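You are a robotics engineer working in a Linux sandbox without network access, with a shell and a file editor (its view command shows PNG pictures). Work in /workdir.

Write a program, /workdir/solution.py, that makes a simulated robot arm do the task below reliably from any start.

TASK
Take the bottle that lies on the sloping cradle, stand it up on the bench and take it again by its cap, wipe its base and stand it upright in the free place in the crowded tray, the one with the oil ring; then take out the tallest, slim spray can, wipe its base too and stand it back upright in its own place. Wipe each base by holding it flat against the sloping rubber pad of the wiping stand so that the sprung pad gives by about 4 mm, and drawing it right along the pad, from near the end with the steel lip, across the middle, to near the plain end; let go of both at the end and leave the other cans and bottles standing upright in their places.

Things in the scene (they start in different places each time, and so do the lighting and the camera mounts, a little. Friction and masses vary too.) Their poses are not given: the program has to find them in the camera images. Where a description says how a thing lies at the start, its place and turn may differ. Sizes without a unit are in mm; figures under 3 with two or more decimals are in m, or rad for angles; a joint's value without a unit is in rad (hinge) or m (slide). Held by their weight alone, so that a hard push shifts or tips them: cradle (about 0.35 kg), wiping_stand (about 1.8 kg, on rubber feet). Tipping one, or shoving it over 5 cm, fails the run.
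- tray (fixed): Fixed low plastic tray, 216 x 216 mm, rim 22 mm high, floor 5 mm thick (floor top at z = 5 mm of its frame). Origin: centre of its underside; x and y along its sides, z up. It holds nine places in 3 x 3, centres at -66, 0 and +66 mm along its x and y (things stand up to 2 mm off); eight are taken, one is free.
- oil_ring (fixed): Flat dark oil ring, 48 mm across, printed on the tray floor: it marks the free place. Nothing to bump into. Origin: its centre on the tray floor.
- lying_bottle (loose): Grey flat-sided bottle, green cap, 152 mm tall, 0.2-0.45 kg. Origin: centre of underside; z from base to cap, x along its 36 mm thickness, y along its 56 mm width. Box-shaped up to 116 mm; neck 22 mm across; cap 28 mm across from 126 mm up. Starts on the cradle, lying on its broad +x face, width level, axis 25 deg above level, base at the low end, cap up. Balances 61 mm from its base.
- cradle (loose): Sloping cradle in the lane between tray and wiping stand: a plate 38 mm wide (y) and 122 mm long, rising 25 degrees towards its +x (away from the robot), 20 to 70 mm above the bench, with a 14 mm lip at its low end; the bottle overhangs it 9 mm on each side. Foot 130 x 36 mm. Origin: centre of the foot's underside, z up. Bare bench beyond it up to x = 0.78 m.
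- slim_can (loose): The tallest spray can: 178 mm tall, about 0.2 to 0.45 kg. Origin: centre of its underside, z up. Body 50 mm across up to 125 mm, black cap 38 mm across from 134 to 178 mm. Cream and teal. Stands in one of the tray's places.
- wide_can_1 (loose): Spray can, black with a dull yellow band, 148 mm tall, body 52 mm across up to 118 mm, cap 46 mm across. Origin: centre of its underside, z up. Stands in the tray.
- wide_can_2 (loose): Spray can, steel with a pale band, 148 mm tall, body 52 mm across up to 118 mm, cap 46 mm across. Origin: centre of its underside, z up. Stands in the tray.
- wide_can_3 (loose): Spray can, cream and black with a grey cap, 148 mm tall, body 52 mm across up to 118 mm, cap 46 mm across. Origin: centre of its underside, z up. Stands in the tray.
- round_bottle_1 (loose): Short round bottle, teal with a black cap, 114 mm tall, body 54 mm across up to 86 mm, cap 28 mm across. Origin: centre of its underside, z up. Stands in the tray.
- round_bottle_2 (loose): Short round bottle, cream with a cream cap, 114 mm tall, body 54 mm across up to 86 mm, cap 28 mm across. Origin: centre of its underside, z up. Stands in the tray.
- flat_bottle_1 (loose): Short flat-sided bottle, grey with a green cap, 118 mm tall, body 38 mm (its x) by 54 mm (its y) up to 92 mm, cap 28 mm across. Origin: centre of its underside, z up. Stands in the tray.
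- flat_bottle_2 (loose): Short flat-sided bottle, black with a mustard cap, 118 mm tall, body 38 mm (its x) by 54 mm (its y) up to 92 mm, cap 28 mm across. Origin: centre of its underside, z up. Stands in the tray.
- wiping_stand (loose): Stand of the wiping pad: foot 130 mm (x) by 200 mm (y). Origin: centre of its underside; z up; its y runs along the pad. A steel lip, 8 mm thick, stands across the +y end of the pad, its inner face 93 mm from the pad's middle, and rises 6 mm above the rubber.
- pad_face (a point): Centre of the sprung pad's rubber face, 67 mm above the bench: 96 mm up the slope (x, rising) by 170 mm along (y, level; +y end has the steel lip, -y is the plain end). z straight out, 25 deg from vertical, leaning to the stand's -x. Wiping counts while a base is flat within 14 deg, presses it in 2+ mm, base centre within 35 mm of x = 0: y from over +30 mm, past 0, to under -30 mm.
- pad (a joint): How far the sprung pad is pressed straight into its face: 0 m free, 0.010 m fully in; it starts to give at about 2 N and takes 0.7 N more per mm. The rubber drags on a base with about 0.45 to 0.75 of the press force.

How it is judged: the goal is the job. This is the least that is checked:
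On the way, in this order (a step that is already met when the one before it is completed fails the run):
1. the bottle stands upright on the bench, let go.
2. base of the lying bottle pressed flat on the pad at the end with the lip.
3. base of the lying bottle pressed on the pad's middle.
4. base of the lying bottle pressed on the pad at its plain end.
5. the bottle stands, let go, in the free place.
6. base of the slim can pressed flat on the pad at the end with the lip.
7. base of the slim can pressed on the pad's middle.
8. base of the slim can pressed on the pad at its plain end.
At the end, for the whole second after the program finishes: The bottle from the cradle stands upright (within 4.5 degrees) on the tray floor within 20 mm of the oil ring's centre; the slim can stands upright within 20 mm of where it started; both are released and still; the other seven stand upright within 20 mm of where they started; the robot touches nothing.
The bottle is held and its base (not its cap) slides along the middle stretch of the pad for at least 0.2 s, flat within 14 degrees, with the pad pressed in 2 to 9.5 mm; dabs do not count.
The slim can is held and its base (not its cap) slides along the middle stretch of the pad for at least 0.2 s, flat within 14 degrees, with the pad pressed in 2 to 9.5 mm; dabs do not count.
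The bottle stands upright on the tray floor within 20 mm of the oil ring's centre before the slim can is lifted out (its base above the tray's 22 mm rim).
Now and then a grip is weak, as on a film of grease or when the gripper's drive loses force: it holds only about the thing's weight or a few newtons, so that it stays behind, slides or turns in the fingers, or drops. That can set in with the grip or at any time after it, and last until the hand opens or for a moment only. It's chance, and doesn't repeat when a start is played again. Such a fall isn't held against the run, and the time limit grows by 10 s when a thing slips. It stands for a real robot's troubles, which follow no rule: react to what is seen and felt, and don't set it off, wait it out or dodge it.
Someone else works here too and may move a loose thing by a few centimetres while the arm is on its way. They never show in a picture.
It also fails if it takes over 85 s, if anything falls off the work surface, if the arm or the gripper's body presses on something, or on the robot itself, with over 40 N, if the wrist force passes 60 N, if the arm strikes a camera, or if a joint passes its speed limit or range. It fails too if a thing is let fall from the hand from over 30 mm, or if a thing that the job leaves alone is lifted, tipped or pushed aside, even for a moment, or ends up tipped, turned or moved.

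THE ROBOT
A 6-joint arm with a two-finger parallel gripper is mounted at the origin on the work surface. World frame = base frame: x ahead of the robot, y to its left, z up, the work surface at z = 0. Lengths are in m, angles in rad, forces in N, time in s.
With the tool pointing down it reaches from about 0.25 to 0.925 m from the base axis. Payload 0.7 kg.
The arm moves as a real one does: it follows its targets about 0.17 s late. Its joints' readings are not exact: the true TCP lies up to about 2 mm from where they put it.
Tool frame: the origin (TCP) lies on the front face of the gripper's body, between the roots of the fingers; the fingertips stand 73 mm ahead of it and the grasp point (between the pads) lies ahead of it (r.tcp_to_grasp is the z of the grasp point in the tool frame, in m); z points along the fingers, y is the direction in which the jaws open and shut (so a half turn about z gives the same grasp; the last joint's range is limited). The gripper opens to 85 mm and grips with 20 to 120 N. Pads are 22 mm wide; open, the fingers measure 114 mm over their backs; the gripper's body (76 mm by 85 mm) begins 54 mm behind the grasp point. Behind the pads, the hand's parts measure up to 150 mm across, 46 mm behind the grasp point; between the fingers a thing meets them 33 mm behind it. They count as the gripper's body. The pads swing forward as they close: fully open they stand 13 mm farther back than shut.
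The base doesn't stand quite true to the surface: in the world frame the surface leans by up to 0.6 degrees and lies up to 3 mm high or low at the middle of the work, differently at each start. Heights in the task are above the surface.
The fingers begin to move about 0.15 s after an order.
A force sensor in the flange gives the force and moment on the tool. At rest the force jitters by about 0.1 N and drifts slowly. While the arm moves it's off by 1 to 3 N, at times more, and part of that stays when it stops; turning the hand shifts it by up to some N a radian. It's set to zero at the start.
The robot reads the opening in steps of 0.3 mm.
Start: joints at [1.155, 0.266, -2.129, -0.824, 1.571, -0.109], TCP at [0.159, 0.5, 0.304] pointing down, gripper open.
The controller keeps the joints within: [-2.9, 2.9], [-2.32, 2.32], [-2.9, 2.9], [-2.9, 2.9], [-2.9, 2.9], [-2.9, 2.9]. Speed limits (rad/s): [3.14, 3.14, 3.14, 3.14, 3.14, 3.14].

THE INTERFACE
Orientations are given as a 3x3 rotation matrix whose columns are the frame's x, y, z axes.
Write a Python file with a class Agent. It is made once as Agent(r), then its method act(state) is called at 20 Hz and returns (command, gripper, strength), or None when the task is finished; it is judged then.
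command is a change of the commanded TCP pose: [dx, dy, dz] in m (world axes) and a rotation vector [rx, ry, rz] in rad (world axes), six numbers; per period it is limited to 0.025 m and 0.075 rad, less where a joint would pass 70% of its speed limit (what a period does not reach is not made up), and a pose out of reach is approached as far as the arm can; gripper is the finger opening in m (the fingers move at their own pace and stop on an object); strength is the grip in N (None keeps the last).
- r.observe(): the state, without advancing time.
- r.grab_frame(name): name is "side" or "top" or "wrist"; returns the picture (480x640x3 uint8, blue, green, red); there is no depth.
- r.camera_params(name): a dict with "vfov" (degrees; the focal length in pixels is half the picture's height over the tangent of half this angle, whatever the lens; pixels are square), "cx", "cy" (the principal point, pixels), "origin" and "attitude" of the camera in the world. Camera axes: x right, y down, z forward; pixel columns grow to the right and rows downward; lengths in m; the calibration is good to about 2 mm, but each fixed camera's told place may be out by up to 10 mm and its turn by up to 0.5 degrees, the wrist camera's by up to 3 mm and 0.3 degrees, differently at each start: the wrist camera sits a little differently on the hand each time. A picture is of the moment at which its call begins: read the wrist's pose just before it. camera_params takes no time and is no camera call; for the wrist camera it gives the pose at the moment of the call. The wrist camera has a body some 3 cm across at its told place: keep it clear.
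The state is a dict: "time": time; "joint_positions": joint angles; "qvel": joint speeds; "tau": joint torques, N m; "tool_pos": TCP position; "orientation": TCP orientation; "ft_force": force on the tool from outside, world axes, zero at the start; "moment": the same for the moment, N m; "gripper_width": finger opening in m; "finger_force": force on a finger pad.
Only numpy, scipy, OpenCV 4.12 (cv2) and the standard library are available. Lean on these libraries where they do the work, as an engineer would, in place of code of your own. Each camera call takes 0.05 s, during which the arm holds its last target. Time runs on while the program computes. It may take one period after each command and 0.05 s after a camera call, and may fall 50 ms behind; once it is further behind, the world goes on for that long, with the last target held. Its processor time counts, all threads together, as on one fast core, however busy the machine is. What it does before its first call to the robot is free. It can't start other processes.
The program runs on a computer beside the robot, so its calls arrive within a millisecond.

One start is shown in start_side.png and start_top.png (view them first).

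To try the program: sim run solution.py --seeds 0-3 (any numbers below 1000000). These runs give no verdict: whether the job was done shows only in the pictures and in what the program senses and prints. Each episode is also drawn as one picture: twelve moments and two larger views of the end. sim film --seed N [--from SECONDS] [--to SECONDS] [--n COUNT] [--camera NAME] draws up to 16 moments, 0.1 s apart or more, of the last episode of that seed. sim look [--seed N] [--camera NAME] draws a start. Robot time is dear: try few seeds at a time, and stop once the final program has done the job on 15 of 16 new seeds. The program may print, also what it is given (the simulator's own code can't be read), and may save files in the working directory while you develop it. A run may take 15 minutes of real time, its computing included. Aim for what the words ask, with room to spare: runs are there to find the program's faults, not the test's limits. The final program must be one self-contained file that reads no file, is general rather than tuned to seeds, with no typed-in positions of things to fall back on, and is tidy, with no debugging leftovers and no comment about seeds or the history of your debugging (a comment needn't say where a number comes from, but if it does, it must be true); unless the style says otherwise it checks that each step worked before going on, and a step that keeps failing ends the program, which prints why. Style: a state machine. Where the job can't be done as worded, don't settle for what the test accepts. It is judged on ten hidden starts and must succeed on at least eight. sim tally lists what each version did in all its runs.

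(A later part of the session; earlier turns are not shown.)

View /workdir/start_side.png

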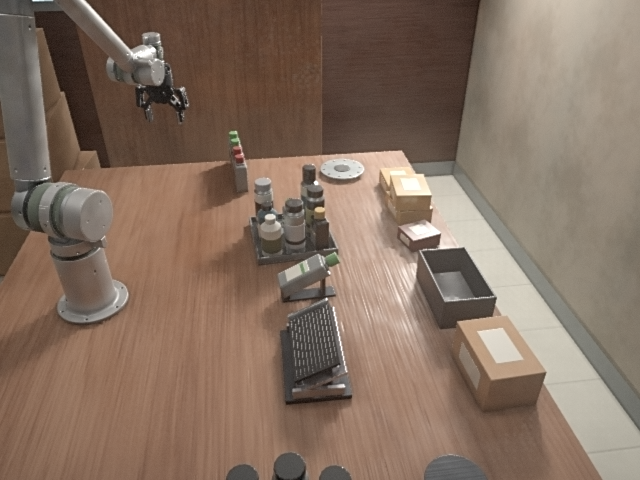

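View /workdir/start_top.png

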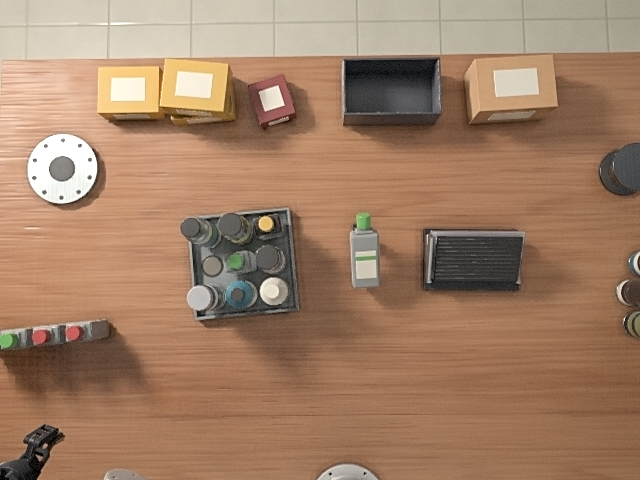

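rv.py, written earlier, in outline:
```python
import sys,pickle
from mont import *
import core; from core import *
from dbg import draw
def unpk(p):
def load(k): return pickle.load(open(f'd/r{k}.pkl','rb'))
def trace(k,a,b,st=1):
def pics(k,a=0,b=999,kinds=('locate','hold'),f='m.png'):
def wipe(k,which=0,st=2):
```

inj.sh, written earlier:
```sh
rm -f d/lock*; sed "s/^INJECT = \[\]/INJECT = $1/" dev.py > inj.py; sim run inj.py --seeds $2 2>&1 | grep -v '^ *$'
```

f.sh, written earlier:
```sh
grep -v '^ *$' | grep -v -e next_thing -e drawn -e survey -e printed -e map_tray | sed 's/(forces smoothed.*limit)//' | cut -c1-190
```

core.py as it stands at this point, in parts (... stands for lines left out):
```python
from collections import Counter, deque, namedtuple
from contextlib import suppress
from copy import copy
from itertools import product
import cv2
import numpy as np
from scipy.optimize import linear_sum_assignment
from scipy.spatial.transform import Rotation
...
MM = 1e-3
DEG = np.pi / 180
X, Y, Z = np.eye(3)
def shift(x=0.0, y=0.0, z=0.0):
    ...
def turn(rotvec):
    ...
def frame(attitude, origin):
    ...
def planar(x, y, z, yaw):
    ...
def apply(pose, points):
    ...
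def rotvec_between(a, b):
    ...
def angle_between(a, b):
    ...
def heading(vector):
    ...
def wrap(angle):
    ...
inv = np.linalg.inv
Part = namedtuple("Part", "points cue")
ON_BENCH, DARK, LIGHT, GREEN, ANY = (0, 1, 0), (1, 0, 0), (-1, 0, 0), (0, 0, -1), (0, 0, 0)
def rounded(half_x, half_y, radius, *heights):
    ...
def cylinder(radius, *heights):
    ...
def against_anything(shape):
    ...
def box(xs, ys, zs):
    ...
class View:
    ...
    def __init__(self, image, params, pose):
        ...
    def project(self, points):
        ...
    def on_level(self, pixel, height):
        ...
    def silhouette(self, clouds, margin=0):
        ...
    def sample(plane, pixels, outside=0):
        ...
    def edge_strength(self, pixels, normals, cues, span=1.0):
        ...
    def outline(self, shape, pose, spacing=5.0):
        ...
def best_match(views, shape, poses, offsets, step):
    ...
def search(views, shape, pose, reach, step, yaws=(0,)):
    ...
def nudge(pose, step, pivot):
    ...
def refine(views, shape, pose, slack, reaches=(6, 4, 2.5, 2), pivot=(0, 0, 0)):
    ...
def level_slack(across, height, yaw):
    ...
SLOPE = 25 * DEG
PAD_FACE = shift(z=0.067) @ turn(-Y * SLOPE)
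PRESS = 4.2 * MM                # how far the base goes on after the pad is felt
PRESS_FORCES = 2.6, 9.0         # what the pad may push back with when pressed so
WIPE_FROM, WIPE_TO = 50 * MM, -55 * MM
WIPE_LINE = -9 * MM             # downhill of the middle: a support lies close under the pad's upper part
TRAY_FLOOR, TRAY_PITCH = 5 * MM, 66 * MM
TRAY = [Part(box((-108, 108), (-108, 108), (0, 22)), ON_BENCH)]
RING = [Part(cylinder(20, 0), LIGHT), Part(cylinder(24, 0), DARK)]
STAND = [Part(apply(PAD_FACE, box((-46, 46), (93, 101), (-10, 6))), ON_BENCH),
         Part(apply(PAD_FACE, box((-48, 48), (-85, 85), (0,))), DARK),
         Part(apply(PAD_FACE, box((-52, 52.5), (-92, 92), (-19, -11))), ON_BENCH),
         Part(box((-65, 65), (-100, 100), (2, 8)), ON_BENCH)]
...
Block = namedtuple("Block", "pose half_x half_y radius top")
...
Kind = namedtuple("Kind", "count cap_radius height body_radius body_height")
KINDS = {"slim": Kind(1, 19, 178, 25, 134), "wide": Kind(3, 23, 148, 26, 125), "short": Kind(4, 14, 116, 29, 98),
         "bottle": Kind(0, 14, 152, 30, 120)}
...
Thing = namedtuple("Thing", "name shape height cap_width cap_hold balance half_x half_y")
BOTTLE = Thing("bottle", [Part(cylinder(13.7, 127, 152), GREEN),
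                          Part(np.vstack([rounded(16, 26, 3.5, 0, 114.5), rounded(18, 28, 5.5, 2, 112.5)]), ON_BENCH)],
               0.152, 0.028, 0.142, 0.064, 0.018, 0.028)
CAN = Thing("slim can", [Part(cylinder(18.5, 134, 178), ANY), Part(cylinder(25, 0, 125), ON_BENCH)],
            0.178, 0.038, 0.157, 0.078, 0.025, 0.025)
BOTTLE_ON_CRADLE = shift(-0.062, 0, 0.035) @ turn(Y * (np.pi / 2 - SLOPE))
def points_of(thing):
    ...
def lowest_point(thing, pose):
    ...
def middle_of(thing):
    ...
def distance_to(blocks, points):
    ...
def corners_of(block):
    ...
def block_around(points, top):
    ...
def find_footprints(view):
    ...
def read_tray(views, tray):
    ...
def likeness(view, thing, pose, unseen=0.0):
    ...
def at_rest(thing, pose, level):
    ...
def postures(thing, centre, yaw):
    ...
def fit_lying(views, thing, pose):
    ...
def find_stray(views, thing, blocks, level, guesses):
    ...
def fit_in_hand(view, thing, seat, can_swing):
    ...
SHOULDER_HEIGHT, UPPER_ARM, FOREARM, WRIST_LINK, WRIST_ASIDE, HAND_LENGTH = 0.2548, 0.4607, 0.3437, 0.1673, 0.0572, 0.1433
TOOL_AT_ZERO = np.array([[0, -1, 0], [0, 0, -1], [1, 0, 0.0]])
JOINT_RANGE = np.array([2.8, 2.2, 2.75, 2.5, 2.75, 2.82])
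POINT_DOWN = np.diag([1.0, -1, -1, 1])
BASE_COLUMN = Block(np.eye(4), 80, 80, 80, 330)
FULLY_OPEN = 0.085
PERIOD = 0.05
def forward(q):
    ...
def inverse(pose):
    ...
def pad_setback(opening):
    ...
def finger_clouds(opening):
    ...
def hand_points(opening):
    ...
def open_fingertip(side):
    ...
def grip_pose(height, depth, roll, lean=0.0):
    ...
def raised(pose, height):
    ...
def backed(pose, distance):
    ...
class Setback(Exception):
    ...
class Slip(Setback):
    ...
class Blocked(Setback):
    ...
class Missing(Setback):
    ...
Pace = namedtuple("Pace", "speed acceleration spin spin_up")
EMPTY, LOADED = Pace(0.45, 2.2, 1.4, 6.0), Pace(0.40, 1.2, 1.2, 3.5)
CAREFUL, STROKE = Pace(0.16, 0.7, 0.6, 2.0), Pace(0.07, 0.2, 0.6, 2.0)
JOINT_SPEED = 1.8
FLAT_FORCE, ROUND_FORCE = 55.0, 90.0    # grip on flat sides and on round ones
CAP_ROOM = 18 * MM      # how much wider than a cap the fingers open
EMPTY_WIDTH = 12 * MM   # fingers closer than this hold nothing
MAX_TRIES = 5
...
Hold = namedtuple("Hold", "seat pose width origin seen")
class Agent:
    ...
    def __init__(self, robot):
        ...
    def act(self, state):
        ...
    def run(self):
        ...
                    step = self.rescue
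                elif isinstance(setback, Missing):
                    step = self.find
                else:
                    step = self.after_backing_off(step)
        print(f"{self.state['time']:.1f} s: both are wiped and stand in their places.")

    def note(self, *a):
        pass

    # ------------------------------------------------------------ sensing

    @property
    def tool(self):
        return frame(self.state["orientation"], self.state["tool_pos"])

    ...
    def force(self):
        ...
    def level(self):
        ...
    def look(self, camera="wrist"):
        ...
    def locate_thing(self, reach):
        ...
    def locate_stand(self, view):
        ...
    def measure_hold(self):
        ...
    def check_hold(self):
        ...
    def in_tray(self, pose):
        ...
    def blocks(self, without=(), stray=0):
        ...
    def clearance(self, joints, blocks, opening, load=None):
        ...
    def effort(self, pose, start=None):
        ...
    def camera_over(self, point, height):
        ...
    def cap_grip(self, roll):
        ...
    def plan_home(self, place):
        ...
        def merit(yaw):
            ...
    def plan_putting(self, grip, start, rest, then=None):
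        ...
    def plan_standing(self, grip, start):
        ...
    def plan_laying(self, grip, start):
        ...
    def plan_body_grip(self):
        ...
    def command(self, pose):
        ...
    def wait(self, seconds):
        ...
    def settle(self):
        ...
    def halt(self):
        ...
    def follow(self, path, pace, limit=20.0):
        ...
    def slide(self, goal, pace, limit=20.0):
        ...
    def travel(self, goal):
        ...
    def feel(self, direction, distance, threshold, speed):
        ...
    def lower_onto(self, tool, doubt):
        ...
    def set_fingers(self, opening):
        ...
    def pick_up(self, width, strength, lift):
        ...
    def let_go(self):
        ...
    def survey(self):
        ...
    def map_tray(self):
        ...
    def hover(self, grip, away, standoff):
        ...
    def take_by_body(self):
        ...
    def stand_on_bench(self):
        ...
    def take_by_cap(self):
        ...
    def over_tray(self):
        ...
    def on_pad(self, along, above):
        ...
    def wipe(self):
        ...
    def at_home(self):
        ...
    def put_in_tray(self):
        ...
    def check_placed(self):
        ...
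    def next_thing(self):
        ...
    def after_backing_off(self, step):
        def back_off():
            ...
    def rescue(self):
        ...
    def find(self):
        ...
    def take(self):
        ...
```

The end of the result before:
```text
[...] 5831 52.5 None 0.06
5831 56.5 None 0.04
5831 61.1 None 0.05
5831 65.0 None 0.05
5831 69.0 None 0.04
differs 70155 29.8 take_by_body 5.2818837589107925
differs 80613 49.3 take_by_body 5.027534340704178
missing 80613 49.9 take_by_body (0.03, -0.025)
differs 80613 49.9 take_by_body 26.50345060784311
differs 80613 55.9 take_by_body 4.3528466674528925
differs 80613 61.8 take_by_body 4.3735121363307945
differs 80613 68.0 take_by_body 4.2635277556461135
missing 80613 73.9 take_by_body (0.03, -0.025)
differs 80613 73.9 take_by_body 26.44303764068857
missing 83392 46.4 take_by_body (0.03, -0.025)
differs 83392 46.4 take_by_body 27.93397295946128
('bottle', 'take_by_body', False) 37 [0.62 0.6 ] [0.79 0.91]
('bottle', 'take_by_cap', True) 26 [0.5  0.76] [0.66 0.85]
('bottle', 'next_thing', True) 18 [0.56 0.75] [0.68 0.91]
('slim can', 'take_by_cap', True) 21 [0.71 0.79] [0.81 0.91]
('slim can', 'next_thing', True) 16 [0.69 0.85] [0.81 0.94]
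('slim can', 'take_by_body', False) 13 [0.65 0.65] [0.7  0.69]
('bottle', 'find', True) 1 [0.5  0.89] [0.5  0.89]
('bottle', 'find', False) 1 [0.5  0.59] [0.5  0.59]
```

```bash
cd /workdir; sh inj.sh "[('wipe','bottle',5.0,.4,.012)]" 22 | sh f.sh;  sh inj.sh "[('wipe','slim can',5.0,.4,.012),('wipe','slim can',1.6,.15,.003),('wipe','bottle',1.2,.15,.003)]" 23,25,26 | sh f.sh
```

```text
seed 22: stopped at 85.00 s: out of time (85.0 s, 2.17 s of it while the program computed)
  peaks : {'wrist_N': 19.57, 'joint_speed': 0.54}
    INJECT ('wipe', 'bottle', 5.0, 0.4, 0.012)
    3.6 take_by_body | l:bot 0.71 8mm 3d | l:bot 0.69 0mm 0d | h:bot 0.52 1mm 0d
    8.2 stand_on_bench | h:bot 0.52 1mm 1d | touch [-1.]
    14.6 take_by_cap | l:bot 0.53 3mm 2d | h:bot 0.49 1mm 1d
    24.6 s, wipe (bottle): the grip has lost its force
    19.4 wipe | h:bot 0.65 1mm 1d | l:sta 0.73 1mm 2d
    24.6 rescue
      27.9 find (array([404.4, 159.7,  17.3]), [-0.94, -0.35, 0.0])
    25.7 find
    27.9 take_by_body | l:bot 0.50 1mm 0d | h:bot 0.69 2mm 1d
    31.9 stand_on_bench | h:bot 0.72 2mm 1d | touch [-1.2]
    37.3 take_by_body | l:bot 0.70 1mm 0d | h:bot 0.52 3mm 0d
    42.6 stand_on_bench | h:bot 0.61 3mm 1d | touch [-1.7]
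    48.7 take_by_cap | l:bot 0.55 3mm 2d | h:bot 0.55 1mm 1d
    53.2 wipe | h:bot 0.63 1mm 1d | l:sta 0.72 0mm 0d | touch [-2.4] | press [4.1] | h:bot 0.64 1mm 0d | press [5.] | h:bot 0.65 1mm 0d
    62.4 put_in_tray | h:bot 0.56 0mm 0d | touch [0.5]
    68.7 check_placed | l:bot 0.52 0mm 1d
    69.1 take_by_cap | l:sli 0.78 1mm 0d | h:sli 0.68 1mm 0d | h:sli 0.70 2mm 1d
    74.2 wipe | h:sli 0.74 2mm 0d | l:sta 0.74 0mm 0d | touch [-2.4] | press [3.5] | h:sli 0.76 1mm 0d | press [4.6] | h:sli 0.74 1mm 0d
    key 51159
1 run
seed 23: stopped at 85.00 s: out of time (85.0 s, 2.69 s of it while the program computed)
  peaks : {'wrist_N': 18.98, 'joint_speed': 0.55}; upsets: ['wiping_stand was moved 27 mm at 3.8 s']
    INJECT ('wipe', 'slim can', 5.0, 0.4, 0.012)
    2.6 take_by_body | l:bot 0.71 7mm 1d | l:bot 0.74 1mm 0d | h:bot 0.53 2mm 0d
    6.8 stand_on_bench | h:bot 0.54 2mm 0d | touch [-1.9]
    13.2 take_by_cap | l:bot 0.64 2mm 0d | h:bot 0.63 1mm 0d
    17.8 wipe | h:bot 0.66 2mm 1d | l:sta 0.74 30mm 0d | h:bot 0.66 2mm 1d | l:sta 0.78 1mm 0d | touch [-3.] | press [3.8] | h:bot 0.65 1mm 1d | press [4.] | h:bot 0.65 1mm 0d
    27.8 put_in_tray | h:bot 0.58 1mm 0d | touch [1.3]
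    34.1 check_placed | l:bot 0.51 0mm 0d
    34.5 take_by_cap | l:sli 0.67 1mm 0d | h:sli 0.59 1mm 0d | h:sli 0.64 1mm 0d
    44.7 s, wipe (slim can): the grip has lost its force
    39.5 wipe | h:sli 0.68 1mm 0d | l:sta 0.78 0mm 0d | touch [-2.4]
    44.7 rescue
      47.6 find (array([483.2, -82.3,  28.5]), [-0.98, 0.18, 0.0])
    45.6 find
    47.6 take_by_body | l:sli 0.54 3mm 0d | h:sli 0.78 2mm 1d
    51.8 stand_on_bench | h:sli 0.72 3mm 1d | touch [5.1]
    57.4 take_by_body | l:sli 0.83 2mm 0d | h:sli 0.69 2mm 1d
    62.8 stand_on_bench | h:sli 0.81 2mm 1d | touch [3.2]
    68.7 take_by_cap | l:sli 0.59 3mm 0d | h:sli 0.68 1mm 0d
    73.8 wipe | h:sli 0.72 1mm 0d | l:sta 0.79 0mm 0d | touch [-2.3] | press [4.] | h:sli 0.70 1mm 0d | press [5.] | h:sli 0.68 1mm 0d
    key 77268
seed 25: ran (74.69 s, 1.29 s of it while the program computed)
  peaks : {'wrist_N': 13.44, 'joint_speed': 0.48}
    INJECT ('wipe', 'slim can', 1.6, 0.15, 0.003)
    2.7 take_by_body | l:bot 0.69 6mm 0d | h:bot 0.60 2mm 1d
    6.4 stand_on_bench | h:bot 0.52 1mm 1d | touch [2.5]
    12.3 take_by_cap | l:bot 0.59 1mm 1d | h:bot 0.57 2mm 1d
    17.0 wipe | h:bot 0.71 2mm 1d | l:sta 0.72 8mm 1d | touch [-2.4] | press [3.8] | h:bot 0.67 3mm 1d | press [5.] | h:bot 0.68 2mm 1d
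    24.9 put_in_tray | h:bot 0.64 1mm 0d | touch [0.5]
    31.5 check_placed | l:bot 0.66 1mm 1d
    31.9 take_by_cap | l:sli 0.71 1mm 0d | h:sli 0.71 1mm 0d | h:sli 0.72 1mm 0d
    38.9 s, wipe (slim can): the grip has lost its force
    37.1 wipe
    38.9 rescue
      42.1 find (array([ 359.2, -298. ,   25.9]), [-0.94, -0.33, 0.0])
    40.3 find
    42.1 take_by_body | l:sli 0.73 5mm 0d | h:sli 0.77 5mm 1d
    47.3 stand_on_bench | h:sli 0.81 5mm 1d | touch [6.]
    52.8 take_by_cap | l:sli 0.62 0mm 0d | h:sli 0.68 2mm 0d
    57.5 wipe | h:sli 0.71 2mm 0d | l:sta 0.75 0mm 0d | touch [0.4] | press [3.2] | h:sli 0.72 2mm 0d | press [4.8] | h:sli 0.71 2mm 0d
    67.2 put_in_tray | h:sli 0.71 2mm 0d | touch [2.8]
    73.0 check_placed | l:sli 0.70 3mm 0d
    73.4 s: both are wiped and stand in their places.
    key 78460
seed 26: ran (76.48 s, 0.88 s of it while the program computed)
  peaks : {'wrist_N': 11.02, 'joint_speed': 0.45}
    INJECT ('wipe', 'bottle', 1.2, 0.15, 0.003)
    2.6 take_by_body | l:bot 0.65 4mm 0d | h:bot 0.55 1mm 0d
    6.2 stand_on_bench | h:bot 0.53 2mm 1d | touch [0.]
    11.9 take_by_cap | l:bot 0.72 2mm 2d | h:bot 0.64 1mm 1d
    17.7 s, wipe (bottle): the grip has lost its force
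    16.3 wipe
    17.7 rescue
      21.5 find (array([ 471.3, -185.7,   15.8]), [0.87, 0.49, 0.0])
    19.2 find
    24.9 s, take_by_body (bottle): the grip has lost its force
    21.5 take_by_body | l:bot 0.80 3mm 0d
    24.9 rescue | h:bot 0.60 11mm 0d | touch [-0.6]
    26.9 take_by_body | l:bot 0.81 0mm 0d | h:bot 0.58 1mm 1d
    29.9 stand_on_bench | h:bot 0.48 1mm 0d | touch [0.3]
    35.9 take_by_cap | l:bot 0.57 2mm 1d | h:bot 0.61 2mm 1d
    40.2 wipe | h:bot 0.66 2mm 1d | l:sta 0.79 5mm 2d | touch [-2.9] | press [3.7] | h:bot 0.65 3mm 1d | press [4.2] | h:bot 0.66 2mm 1d
    48.9 put_in_tray | h:bot 0.67 2mm 1d | touch [0.3]
    54.9 check_placed | l:bot 0.65 1mm 1d
    55.3 take_by_cap | l:sli 0.75 1mm 0d | h:sli 0.64 1mm 0d | h:sli 0.66 1mm 0d
    60.9 wipe | h:sli 0.69 1mm 0d | l:sta 0.78 0mm 0d | touch [-2.3] | press [3.8] | h:sli 0.72 1mm 0d | press [4.5] | h:sli 0.71 1mm 0d
    68.6 put_in_tray | h:sli 0.66 1mm 0d | touch [0.6]
    74.8 check_placed | l:sli 0.75 1mm 0d
    75.2 s: both are wiped and stand in their places.
    key 78646
3 run
```

```bash
cd /workdir; cat > t16.py <<'E'
from rv import *
import glob
M=[];Dm=[]
for f in sorted(glob.glob('d/r*.pkl')):
    k=f[3:-4];L,N=load(k);t=[m for m in N if m[0]=='tray'][0];V=[unpk(p) for p in t[2]];tray=t[5].copy()
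    places=[tray@shift(i*.066,j*.066,.008) for i in(-1,0,1) for j in(-1,0,1)]
    names=["ring"]+[n for n,kk in KINDS.items() for _ in range(kk.count)]
    sh={n:[Part(cylinder(kk.cap_radius-.5,kk.height),ANY)] for n,kk in KINDS.items() if kk.count};sh['ring']=RING
    sc={n:[search(V,s,p,3*MM,1.5*MM)[1] for p in places] for n,s in sh.items()};S=np.array([sc[n] for n in names])
    r,c=linear_sum_assignment(S,maximize=True);o=[S[r,c].min()]
    for row in(0,1):
        S2=S.copy();S2[row,c[row]]=-9;o.append(S[r,c].sum()-S2[linear_sum_assignment(S2,maximize=True)].sum())
    M.append(o)
    e=[n for n in N if n[0]=='locate' and n[2]=='slim can']
    if len(e)>1 and L[-1]['step'] is None and np.linalg.norm((e[-1][5]-e[0][5])[:2,3])<.02:
        a,b=unpk(e[0][3]),unpk(e[-1][3]);d=[]
        for n,p in t[4]:
            if n=='slim':continue
            P=[refine([v],sh[n],search([v],sh[n],p,6*MM,MM)[0],level_slack(2*MM,0,0),(3,2,2)) for v in(a,b)]
            if min(P[0][1],P[1][1])>.6:d.append((np.linalg.norm((P[1][0]-P[0][0])[:2,3])/MM,np.linalg.norm((P[1][0]-p)[:2,3])/MM))
        Dm.append((*np.max(d,0),np.linalg.norm((e[-1][5]-e[0][5])[:2,3])/MM,len(d)))
print(len(M),'min score, ring margin, slim margin',np.min(M,0),np.median(M,0));print(np.array(Dm).T)
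E
python3 t16.py 2>&1 | tail -8
cat > fin.py <<'E'
import re
s=open('core.py').read()
s=s.replace("    def note(self, *a):\n        pass\n\n","")
s=re.sub(r"^ +self\.note\(.*\n","",s,flags=re.M)
open('solution.py','w').write('''"""Stand the bottle up, wipe its base and put it in the tray; then wipe the slim can and put it back.

Things are found by laying the outlines of their known shapes on the edges in the pictures: roughly
with the top camera, then with the wrist camera just before each contact. Surfaces are met by feel.
The grip is watched throughout; a thing that slips is put down, or looked for, and taken again.
"""
'''+s)
E
python3 fin.py; awk 'length>120{print FILENAME":"FNR": "length}' solution.py; sed -n '/the things$/,$p' solution.py | sed -n '/the job$/,$p'
```

```text
28 min score, ring margin, slim margin [0.42 0.51 0.24] [0.6  0.86 0.41]
[[0.13 0.88 0.22 0.15 1.07 1.01 0.24 0.44 0.2  0.32 0.11 0.07 0.17 1.49 8.88 0.23 0.23 2.97 0.32]
 [3.49 1.24 7.25 1.42 1.52 8.46 1.2  2.55 1.48 1.61 0.97 1.63 1.77 1.14 8.49 2.01 2.11 1.92 1.13]
 [3.28 1.66 1.56 1.81 2.69 1.22 2.05 2.48 4.98 1.1  2.16 2.9  3.15 3.46 1.74 3.17 0.53 1.73 0.93]
 [4.   4.   4.   6.   6.   7.   5.   6.   5.   6.   4.   3.   6.   5.   5.   4.   4.   7.   7.  ]]
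solution.py:441: 124
solution.py:467: 122
solution.py:807: 122
# ---------------------------------------------------------------- the job

class Setback(Exception):
    """A step did not work out."""


class Slip(Setback):
    """The thing in the hand has moved in the fingers, or left them."""


class Blocked(Setback):
    """A move has met something."""


class Missing(Setback):
    """The thing being worked on is not where it should be."""


# Limits of a move: m/s, m/s2, rad/s, rad/s2.
Pace = namedtuple("Pace", "speed acceleration spin spin_up")
EMPTY, LOADED = Pace(0.45, 2.2, 1.4, 6.0), Pace(0.40, 1.2, 1.2, 3.5)
CAREFUL, STROKE = Pace(0.16, 0.7, 0.6, 2.0), Pace(0.07, 0.2, 0.6, 2.0)
JOINT_SPEED = 1.8
FLAT_FORCE, ROUND_FORCE = 55.0, 90.0    # grip on flat sides and on round ones
CAP_ROOM = 18 * MM      # how much wider than a cap the fingers open
EMPTY_WIDTH = 12 * MM   # fingers closer than this hold nothing
MAX_TRIES = 5

# The thing in the hand: its pose in the tool frame when gripped and now, the opening it was gripped
# at, the tool pose it was taken from, and whether the camera still finds it there.
Hold = namedtuple("Hold", "seat pose width origin seen")


class Agent:
    """A state machine. Each state is a generator that yields commands and returns the next state.

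    survey > map_tray > take_by_body > stand_on_bench > take_by_cap > wipe > put_in_tray > check_placed,
    and from take_by_cap again for the can. A setback leads to rescue while something is held, to find
    when the thing is missing, and otherwise to another try of the same state."""

    def __init__(self, robot):
        self.robot = robot
        self.state = None
        self.target = None              # the commanded tool pose
        self.opening = FULLY_OPEN       # the commanded finger opening
        self.strength = FLAT_FORCE
        self.camera_error = np.zeros(3)
        self.tray = self.stand = self.cradle = None
        self.clutter, self.contents = [], []
        self.thing = BOTTLE             # the thing being worked on
        self.pose = None                # where it was last known to be
        self.hold = None
        self.least_width = 0.0          # less finger opening or force than this means a slip
        self.least_force = 0.0
        self.home = None                # the pose it is to have in the tray
        self.hand_at_home = None        # the hand's heading there
        self.wiped = False
        self.program = self.run()

    def act(self, state):
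        self.state = state
        command = next(self.program, None)
        return None if command is None else (command, self.opening, self.strength)

    def run(self):
        self.target = self.tool
        step, failures = self.survey, Counter()
        while step is not None:
            try:
                step = yield from step()
            except Setback as setback:
                name = f"{step.__name__} ({self.thing.name})"
                print(f"{self.state['time']:.1f} s, {name}: {setback}")
                failures[name] += 1
                if failures[name] >= MAX_TRIES:
                    print(f"Giving up: {name} keeps failing: {setback}.")
                    return
                if self.hold is not None and (isinstance(setback, Slip) or step not in (self.wipe, self.put_in_tray)):
                    step = self.rescue
                elif isinstance(setback, Missing):
                    step = self.find
                else:
                    step = self.after_backing_off(step)
        print(f"{self.state['time']:.1f} s: both are wiped and stand in their places.")

    # ------------------------------------------------------------ sensing

    @property
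    def tool(self):
        return frame(self.state["orientation"], self.state["tool_pos"])

    @property
    def force(self):
        return np.array(self.state["ft_force"])

    @property
    def level(self):
        """The height of the bench."""
        return self.tray[2, 3]

    def look(self, camera="wrist"):
        """A picture, in which the fingers are marked as hiding what lies behind them."""
        self.state = self.robot.observe()
        params = self.robot.camera_params(camera)
        view = View(self.robot.grab_frame(camera), params, frame(params["attitude"], params["origin"]))
        if camera == "wrist":
            view.pose[:3, 3] += self.tool[:3, :3] @ self.camera_error
            clouds = finger_clouds(self.state["gripper_width"])
            view.hidden |= view.silhouette([apply(self.tool, cloud) for cloud in clouds], 6)
        return view

    def locate_thing(self, reach):
        """Find the thing again near where it was; returns by how much that has changed."""
        view, thing, guess = self.look(), self.thing, self.pose
        shape = against_anything(thing.shape)
        yaws = (0,) if thing is CAN and guess[2, 2] > 0.9 else range(-12, 13, 4)
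        if self.in_tray(guess):
            pose, _ = search([view], shape, guess, min(reach, 9 * MM), 1.5 * MM, yaws)
        else:
            pose, _ = search([view], thing.shape, guess, reach, 4 * MM, yaws)
        slack = level_slack(6 * MM, (1 if guess[2, 2] > 0.9 else 2.5) * MM, 5 * DEG * (len(yaws) > 1))
        pose, support = refine([view], shape, pose, slack, (8, 6, 4, 3, 2), middle_of(thing))
        if support < 0.42 or likeness(view, thing, pose, unseen=1.0) < 0.45:
            raise Missing(f"the {thing.name} is not where it was expected")
        self.pose = pose
        return np.linalg.norm(apply(pose, middle_of(thing)) - apply(guess, middle_of(thing)))

    def locate_stand(self, view):
        """Find the wiping stand again near where it was; returns by how much that has changed."""
        guess = self.stand
        pose, _ = search([view], STAND, guess, 0.06, 4 * MM, range(-12, 13, 4))
        pose, _ = search([view], STAND, pose, 12 * MM, 1.5 * MM, np.arange(-3, 4, 1.5))
        pose, support = refine([view], STAND, pose, level_slack(6 * MM, 2 * MM, 4 * DEG))
        if support < 0.3:
            raise Setback("the wiping stand is not where it was expected")
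        self.stand = pose
        return np.linalg.norm((pose - guess)[:3, 3])

    def measure_hold(self):
        """Measure how the thing sits in the hand. Returns a picture of what lies beyond it."""
        view = self.look()
        local = copy(view)
        local.pose = inv(self.tool) @ view.pose
        expected = self.tool @ self.hold.pose
        among_others = self.in_tray(expected) and expected[2, 3] < self.level + 0.05
        pose, support = fit_in_hand(local, self.thing, self.hold.seat, not among_others)
        seen = support > 0.3
        self.hold = self.hold._replace(pose=pose if seen else self.hold.pose, seen=seen)
        self.pose = self.tool @ self.hold.pose
        view.hidden = view.hidden | view.silhouette([apply(self.pose, points_of(self.thing))], 6)
        return view

    def check_hold(self):
        """As measure_hold, but the thing must still sit as it was gripped."""
        view = self.measure_hold()
        if not self.hold.seen:
            raise Slip("it is no longer seen in the fingers")
        pads = Z * self.robot.tcp_to_grasp
        slid = np.linalg.norm(apply(self.hold.pose @ inv(self.hold.seat), pads) - pads)
        turned = angle_between(self.hold.pose[:, 2], self.hold.seat[:, 2])
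        leeway = 1 if self.hold.seat[2, 2] < -0.95 else 3     # a grip on the cap must be true, one on the body less so
        if slid > leeway * 7 * MM or turned > leeway * 4.5 * DEG:
            raise Slip(f"it has slid {slid / MM:.0f} mm and turned {turned / DEG:.0f} degrees in the fingers")
        return view

    def in_tray(self, pose):
        return abs(apply(inv(self.tray), pose[:3, 3])[:2]).max() < 0.108

    # ------------------------------------------------------------ planning

    def blocks(self, without=(), stray=0):
        """Everything that stands on the bench, with stray mm added around what others may have moved."""
        found = {"tray": [Block(self.tray, 108, 108, 0, 22)],
                 "stand": [Block(self.stand, 65 + stray, 101 + stray, 0, 14),
                           Block(self.stand, 48 + stray, 101 + stray, 0, 62),
                           Block(self.stand @ shift(0.018), 42 + stray, 101 + stray, 0, 96)],
                 "cradle": [Block(self.cradle, 66 + stray, 20 + stray, 0, 36),
                            Block(self.cradle @ shift(0.02), 46 + stray, 20 + stray, 0, 74)],
                 "clutter": self.clutter + [Block(shift(1.0), 220, 900, 0, 150)],
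                 "contents": [], "thing": []}
        for name, pose in self.contents:
            _, cap, height, body, shoulder = KINDS[name]
            found["contents"] += [Block(pose, cap, cap, cap, height), Block(pose, body, body, body, shoulder)]
        if self.hold is None and self.pose is not None:
            points = apply(self.pose, points_of(self.thing))
            found["thing"] = [block_around(points, points[:, 2].max() / MM)]
        return [block for name, blocks in found.items() if name not in without for block in blocks]

    def clearance(self, joints, blocks, opening, load=None):
        """The least room that arm, hand and load have at any of a list of joint positions."""
        if any(q is None for q in joints):
            return -np.inf
        poses, spheres = zip(*map(forward, joints))
        hand = hand_points(opening)
        hand, arm = np.vstack([apply(pose, hand) for pose in poses]), np.vstack(spheres)
        room = min(distance_to(blocks, hand).min(), hand[:, 2].min() - self.level + 5 * MM,
                   min(distance_to(blocks, arm).min(), arm[:, 2].min()) - 0.06,
                   distance_to([BASE_COLUMN], np.vstack([hand, arm])).min() - 0.06)
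        if load is not None:
            points = apply(load, points_of(self.thing)[::2])
            points = np.vstack([apply(pose, points) for pose in poses])
            room = min(room, distance_to(blocks, points).min(), points[:, 2].min() - self.level)
        return room

    def effort(self, pose, start=None):
        """Roughly how long it takes to get to a pose, plus a penalty for a folded elbow or straight wrist."""
        q = inverse(pose)
        if q is None:
            return np.inf
        change = abs(q - (self.state["joint_positions"] if start is None else start))
        return change.max() + 0.2 * change.sum() + 6 * max(-q[2] - 2.5, 0) + 4 * max(abs(q[4] - np.pi / 2) - 1.0, 0)

    def camera_over(self, point, height):
        """The tool pose that puts the wrist camera above a point, seeing it clear of the fingers."""
        params = self.robot.camera_params("wrist")
        mount = inv(self.tool) @ frame(params["attitude"], params["origin"])
        camera = planar(point[0], point[1], height, -np.pi / 2) @ POINT_DOWN @ turn(-X * 4 * DEG)
        return camera @ inv(mount)

    def cap_grip(self, roll):
        return grip_pose(self.thing.cap_hold, self.robot.tcp_to_grasp, roll)

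    def plan_home(self, place):
        """Choose how thing and hand are turned in the tray so that both have the most room."""
        blocks = self.blocks(without=("tray", "stand", "cradle", "clutter", "thing"))
        body = self.thing.shape[-1].points * (1, 1, 0)
        self.home = max((place @ turn(Z * yaw * DEG) for yaw in (0, 90)),
                        key=lambda pose: distance_to(blocks, apply(pose, body)).min())
        hand = hand_points(self.thing.cap_width + CAP_ROOM)

        def merit(yaw):
            tool = planar(*place[:3, 3], yaw) @ self.cap_grip(0)
            return min(distance_to(blocks, apply(tool, hand)).min(), 0.016) - 0.002 * abs(yaw)

        self.hand_at_home = max(np.arange(-90, 91, 7.5) * DEG, key=merit)

    def plan_putting(self, grip, start, rest, then=None):
        """The handiest tool pose at which a thing in this grip rests on bare bench in the given posture, and
        from where the grip then, if any, is within easy reach. None if there is no such pose."""
        blocks = self.blocks(without=("thing",), stray=25)
        spots = np.array([(x, y, self.level) for x in np.arange(0.18, 0.73, 0.03) for y in np.arange(-0.4, 0.41, 0.05)])
        room = 0.075 if then is None else 0.1
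        spots = spots[(distance_to(blocks, spots) > room) & (np.hypot(*spots.T[:2]) > 0.35)]
        spots = sorted(spots, key=lambda spot: np.linalg.norm(spot - start[:3, 3]))
        joints = inverse(start)
        for batch in (spots[:16], spots[16::2]):
            places = [planar(*spot, yaw * DEG) @ rest for spot in batch for yaw in range(0, 360, 15)]
            efforts = np.array([self.effort(place @ grip, joints) for place in places])
            if then is not None:
                efforts += [self.effort(place @ then, joints) for place in places]
            for i in np.argsort(efforts)[:min(np.isfinite(efforts).sum(), 80)]:
                tool = places[i] @ grip
                poses = [tool, backed(tool, 0.065), raised(tool, 0.1), raised(backed(tool, 0.065), 0.12)]
                if then is not None:
                    poses += [raised(places[i] @ then, height) for height in (0.02, 0.1)]
                if self.clearance([inverse(pose) for pose in poses], blocks, FULLY_OPEN) > (0.018 if then is None else 0):
                    return tool
        return None

    def plan_standing(self, grip, start):
        return self.plan_putting(grip, start, np.eye(4))

    def plan_laying(self, grip, start):
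        """Where to lay a thing that cannot be stood up from this grip, to be gripped better there."""
        roll = heading(grip[:, 2])
        rest = turn(Y * np.pi / 2) @ turn(-Z * roll) @ shift(*-middle_of(self.thing))
        rest = raised(rest, -lowest_point(self.thing, rest))
        return self.plan_putting(grip, start, rest, grip_pose(self.thing.balance, 0.062, roll, 65 * DEG))

    def plan_body_grip(self):
        """A grip from above across the lying thing, if possible one from which it can be stood up, the
        width it closes on and the opening to come in with."""
        thing, blocks = self.thing, self.blocks(without=("thing",))
        roll = heading(-self.pose[2, :2])
        width, depth = 2 * thing.half_y, 0.056
        if thing is BOTTLE:
            quarter = round(roll / (np.pi / 2))
            roll = quarter * np.pi / 2
            width, depth = (2 * thing.half_x, 0.067) if quarter % 2 else (width, 0.061)
        opening = min(width + 0.03, FULLY_OPEN)
        to_stand = product((65, 78), (0, 0.018, 0.036), (0, np.pi))
< truncated lines 290-396 >
...        return free
            recent.append(self.force)
        raise Setback("nothing is felt where the surface should be")

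    def lower_onto(self, tool, doubt):
        """Bring the held thing down until it rests, which is expected within doubt of the given tool pose."""
        if self.target[2, 3] > tool[2, 3] + doubt:
            yield from self.slide(raised(tool, doubt), CAREFUL, limit=4.5)
        yield from self.settle()
        yield from self.feel(-Z, 2 * doubt + 0.01, 1.8, 0.013 if doubt < 0.02 else 0.018)

    def set_fingers(self, opening):
        self.opening = opening
        widths = deque(maxlen=3)
        for i in range(40):
            yield from self.command(self.target)
            widths.append(self.state["gripper_width"])
            if abs(widths[-1] - opening) < 2 * MM or (i > 5 and np.ptp(widths) < 0.4 * MM):
                break

    def pick_up(self, width, strength, lift):
        """Grip the thing, which is that wide between the fingers, lift it a little and see that it came."""
        opening, self.strength = self.opening, strength
        yield from self.set_fingers(0.0)
        found = self.state["gripper_width"]
        if not -5 * MM < found - width < 3 * MM:
            yield from self.set_fingers(opening)
            raise Missing(f"the fingers closed to {found / MM:.0f} mm, not {width / MM:.0f} mm")
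        seat = inv(self.target) @ self.pose
        self.hold = Hold(seat, seat, found, self.target, True)
        self.least_width, self.least_force = found - 4 * MM, 0.55 * strength
        yield from self.slide(raised(self.target, lift), CAREFUL, limit=45.0)
        yield from self.settle()
        self.check_hold()

    def let_go(self):
        """Open the fingers and draw them back from the thing."""
        opening = min(self.hold.width + (CAP_ROOM + 2 * MM if self.hold.width < 0.045 else 0.03), FULLY_OPEN)
        self.pose, self.hold = self.tool @ self.hold.pose, None
        yield from self.set_fingers(opening)
        yield from self.slide(backed(self.target, 0.065), LOADED)

    # ------------------------------------------------------------ states

    def survey(self):
        """Find the things from above, and how the wrist camera sits from where it sees the fingers."""
        yield from self.wait(PERIOD)
        (self.tray, self.stand, self.cradle), self.clutter = find_footprints(self.look("top"))
        view = self.look()
        view.pose = inv(self.tool) @ view.pose
        view.hidden[4:430, 4:-4] = 0
        fingers = [open_fingertip(1), open_fingertip(-1)]
        seen, _ = search([view], fingers, np.eye(4), 4 * MM, 0.5 * MM)
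        seen, support = refine([view], fingers, seen, np.diag([3, 3, 1, 0, 0, 0])[:3] * MM)
        if support > 0.35:
            self.camera_error = -seen[:3, 3] * (1, 1, 0)
        return self.map_tray

    def map_tray(self):
        """Look at the tray from two places and tell what stands where."""
        views = []
        for aside in (0.05, -0.05):
            yield from self.travel(self.camera_over(self.tray[:3, 3] + Y * aside, 0.5))
            views.append(self.look())
        tray, _ = search(views[:1], TRAY, self.tray, 0.039, 3 * MM, range(-4, 5, 2))
        tray, support = refine(views, TRAY, tray, level_slack(8 * MM, 3 * MM, 4 * DEG))
        if support < 0.4:
            raise Setback("the tray's rim is not to be seen")
        (_, ring), *self.contents = read_tray(views, tray)
        tray[2, 3] = ring[2, 3] - TRAY_FLOOR
        overhead_error = shift(*(tray - self.tray)[:3, 3])
        self.tray, self.stand, self.cradle = tray, overhead_error @ self.stand, overhead_error @ self.cradle
        self.pose = self.cradle @ BOTTLE_ON_CRADLE
        self.plan_home(ring)
        return self.take_by_body

    def hover(self, grip, away, standoff):
        """Hold the hand off the thing and line it up until a fresh look shows that it has not moved."""
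        yield from self.travel(away(self.pose @ grip, standoff))
        for _ in range(4):
            if self.locate_thing(0.056) < 7 * MM:
                return
            yield from self.slide(away(self.pose @ grip, standoff), LOADED)
            yield from self.settle()
        raise Missing(f"the {self.thing.name} keeps moving")

    def take_by_body(self):
        """Grip the lying thing across its body, near where it balances, and lift it."""
        grip, width, self.opening = self.plan_body_grip()
        cradle = inv(self.pose) @ self.cradle
        on_cradle = self.thing is BOTTLE and np.linalg.norm((cradle @ BOTTLE_ON_CRADLE)[:3, 3]) < 5 * MM
        yield from self.hover(grip, raised, 0.095)
        if on_cradle:
            self.cradle = self.pose @ cradle
        yield from self.slide(raised(self.pose @ grip, 0.045), LOADED)
        yield from self.slide(self.pose @ grip, CAREFUL, limit=7.0)
        yield from self.settle()
        yield from self.pick_up(width, FLAT_FORCE if self.thing is BOTTLE else ROUND_FORCE, 0.018)
        return self.stand_on_bench

    def stand_on_bench(self):
        """Turn the held thing upright over bare bench, set it down and let go. Where the grip does not
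        allow that, it is laid down to be taken again."""
        for _ in range(3):
            grip = inv(self.hold.pose)
            tool = self.plan_standing(grip, self.target)
            tool = self.plan_laying(grip, self.target) if tool is None else tool
            if tool is None:
                break
            yield from self.travel(raised(tool, 0.025 if self.hold.seen else 0.09))
            self.measure_hold()
            if angle_between(self.hold.pose[:, 2], grip[2]) < 6 * DEG:
                break
        self.least_force = -np.inf
        height = lowest_point(self.thing, self.target @ self.hold.pose) - self.level
        with suppress(Blocked):
            yield from self.lower_onto(raised(self.target, -height), 0.01 if self.hold.seen else 0.07)
        yield from self.let_go()
        if 10 * DEG < angle_between(self.pose[:, 2], Z) < 75 * DEG:
            raise Missing("it has toppled on being put down")
        self.pose = at_rest(self.thing, self.pose, lowest_point(self.thing, self.pose))
        return self.take()

    def take_by_cap(self):
        """Grip the standing thing by its cap from above, turned as it is needed in the tray, and lift it."""
        thing, roll = self.thing, self.hand_at_home - heading(self.home[:, 0])
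        if thing is CAN:
            roll = self.hand_at_home - heading(self.pose[:, 0])
        grips = [self.cap_grip(roll + half) for half in (0, np.pi)]
        grip = grips[0] if thing is CAN and self.in_tray(self.pose) else min(
            grips, key=lambda grip: self.effort(self.pose @ grip))
        self.opening = thing.cap_width + CAP_ROOM
        yield from self.hover(grip, backed, 0.06)
        yield from self.slide(backed(self.pose @ grip, 0.045), CAREFUL)
        yield from self.slide(self.pose @ grip, CAREFUL, limit=5.0)
        yield from self.settle()
        yield from self.pick_up(thing.cap_width, ROUND_FORCE, 0.012)
        if self.in_tray(self.pose):
            yield from self.slide(raised(self.target, self.over_tray() - self.pose[2, 3]), CAREFUL)
            yield from self.settle()
            self.check_hold()
        return self.put_in_tray if self.wiped else self.wipe

    def over_tray(self):
        """The height at which a carried base clears everything in the tray."""
        return max(pose[2, 3] + KINDS[name].height * MM for name, pose in self.contents) + 0.022

    def on_pad(self, along, above):
        """The tool pose that holds the base flat over the pad, with the jaws along the stroke."""
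        grip = inv(self.hold.pose)
        return self.stand @ PAD_FACE @ shift(WIPE_LINE, along, above) @ turn(-Z * heading(grip[:, 0])) @ grip

    def wipe(self):
        """Press the base on the pad near the lip and draw it to near the plain end."""
        for _ in range(4):
            yield from self.travel(self.on_pad(WIPE_FROM, 0.05))
            if self.locate_stand(self.check_hold()) < 8 * MM:
                break
        else:
            raise Setback("the wiping stand keeps moving")
        normal = (self.stand @ PAD_FACE)[:3, 2]
        yield from self.slide(self.on_pad(WIPE_FROM, 0.006), CAREFUL, limit=6.0)
        yield from self.settle()
        free = yield from self.feel(-normal, 0.022, 1.4, 0.014)
        yield from self.slide(shift(*-normal * PRESS) @ self.target, CAREFUL)
        yield from self.wait(0.3)
        press = ((yield from self.wait(0.15)) - free) @ normal
        if not PRESS_FORCES[0] < press < PRESS_FORCES[1]:
            raise Setback(f"the pad pushes back with {press:.1f} N")
        yield from self.slide(shift(*self.stand[:3, 1] * (WIPE_TO - WIPE_FROM)) @ self.target, STROKE, limit=10.0)
        yield from self.settle()
        pressed = yield from self.wait(0.1)
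        self.check_hold()
        yield from self.slide(shift(*normal * 0.02) @ self.target, CAREFUL)
        yield from self.settle()
        press = (pressed - (yield from self.wait(0.1))) @ normal
        self.wiped = PRESS_FORCES[0] < press < PRESS_FORCES[1]
        self.check_hold()
        if not self.wiped:
            raise Setback(f"the stroke ended with a press of {press:.1f} N")
        return self.put_in_tray

    def at_home(self):
        """The tool pose that puts the held thing in its place."""
        grip = inv(self.hold.pose)
        if self.thing is CAN:
            return planar(*self.home[:3, 3], self.hand_at_home - heading(grip[:, 0])) @ grip
        return min((self.home @ turn(Z * half) @ grip for half in (0, np.pi)),
                   key=lambda pose: abs(wrap(heading(pose[:, 0]) - self.hand_at_home)))

    def put_in_tray(self):
        """Lower the thing into its place and let go."""
        above = self.over_tray() - self.home[2, 3]
        yield from self.travel(raised(self.at_home(), above))
        self.check_hold()
        yield from self.slide(raised(self.at_home(), above), CAREFUL)
        yield from self.lower_onto(self.at_home(), 8 * MM)
        yield from self.let_go()
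        return self.check_placed

    def check_placed(self):
        """See that the thing stands in its place, and go on to the can or finish."""
        yield from self.settle()
        self.locate_thing(9 * MM)
        if np.linalg.norm((self.pose - self.home)[:2, 3]) > 12 * MM:
            raise Missing("it stands off its place")
        return self.next_thing

    def next_thing(self):
        yield from self.wait(PERIOD)
        if self.thing is CAN:
            return None
        slim = next(pose for name, pose in self.contents if name == "slim")
        self.contents = [entry for entry in self.contents if entry[0] != "slim"] + [("bottle", self.pose)]
        self.thing, self.pose, self.wiped = CAN, slim, False
        self.plan_home(slim)
        return self.take_by_cap

    def after_backing_off(self, step):
        def back_off():
            yield from self.settle()
            if self.hold is not None and self.in_tray(self.target @ self.hold.pose):
                rise = self.over_tray() - (self.target @ self.hold.pose)[2, 3]
                yield from self.slide(raised(self.target, max(rise, 0)), CAREFUL)
            else:
                yield from self.slide(backed(self.target, 0.04), CAREFUL)
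            return step
        return back_off

    def rescue(self):
        """After a slip: put the thing down to be gripped afresh or, if it is gone, look for it."""
        self.least_width = self.least_force = -np.inf
        yield from self.settle()
        pinch = self.state["finger_force"]
        yield from self.wait(0.1)
        held = max(pinch, self.state["finger_force"]) > 0.3 and self.state["gripper_width"] > EMPTY_WIDTH
        if held:
            self.least_width = EMPTY_WIDTH
            self.measure_hold()
        self.pose = self.tool @ self.hold.pose
        taken_from, lowest = self.hold.origin @ self.hold.seat, lowest_point(self.thing, self.pose)
        over_origin = np.linalg.norm((self.target - self.hold.origin)[:2, 3]) < 8 * MM
        over_home = np.linalg.norm((self.pose - self.home)[:2, 3]) < 8 * MM and self.pose[2, 2] > np.cos(4 * DEG)
        if held:
            if self.in_tray(self.pose) and (over_home or lowest < self.over_tray() - 0.03):
                height = lowest - self.home[2, 3]
            elif over_origin and not self.in_tray(self.pose):
                height = lowest - lowest_point(self.thing, taken_from)
            else:
                yield from self.slide(raised(self.target, 0.02 * (lowest < 0.11)), CAREFUL)
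                return self.stand_on_bench
            with suppress(Setback):
                yield from self.lower_onto(raised(self.target, -height), 0.01 if self.hold.seen else 0.03)
        yield from self.let_go()
        if self.wiped and over_home:
            self.pose = planar(*self.home[:3, 3], heading(self.pose[:, 0]))
            return self.check_placed
        if over_origin:
            self.pose = taken_from
            return self.take()
        return self.find

    def find(self):
        """Look for the thing from above, first around where it was last, and go on from how it is."""
        self.opening = FULLY_OPEN if not self.in_tray(self.target) else self.opening
        yield from self.slide(raised(self.target, max(0.3 - self.target[2, 3], 0)), LOADED)
        self.opening = FULLY_OPEN
        last = apply(self.pose, middle_of(self.thing))
        if not self.in_tray(self.pose):
            last *= np.clip(np.hypot(*last[:2]) - 0.1, 0.36, 0.6) / np.hypot(*last[:2])
        guesses = [self.home, planar(*self.pose[:2, 3], self.level, heading(self.pose[:, 0])), self.pose]
        if self.thing is BOTTLE:
            guesses.append(self.cradle @ BOTTLE_ON_CRADLE)
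        sweep = [self.tray[:3, 3], self.stand[:3, 3]] + [np.array([0.33, y, 0]) for y in (-0.25, 0, 0.25)]
        for spot in [last] + sorted(sweep, key=lambda spot: np.linalg.norm(spot - last)):
            views = []
            for aside in (0.06, -0.06):
                yield from self.travel(self.camera_over(spot + Y * aside, 0.5))
                views.append(self.look())
            blocks = self.blocks(without=("thing",)) + [BASE_COLUMN]
            pose = find_stray(views, self.thing, blocks, self.level, guesses)
            if pose is not None:
                break
        else:
            raise Missing(f"the {self.thing.name} is nowhere to be seen")
        self.pose = pose
        if self.wiped and pose[2, 2] > np.cos(4 * DEG) and np.linalg.norm((pose - self.home)[:2, 3]) < 10 * MM:
            return self.next_thing
        return self.take()

    def take(self):
        """The state that takes the thing up from how it is."""
        if self.pose[2, 2] > np.cos(4 * DEG):
            self.pose = at_rest(self.thing, self.pose, self.pose[2, 3])
        return self.take_by_cap if self.pose[2, 2] > np.cos(25 * DEG) else self.take_by_body
```

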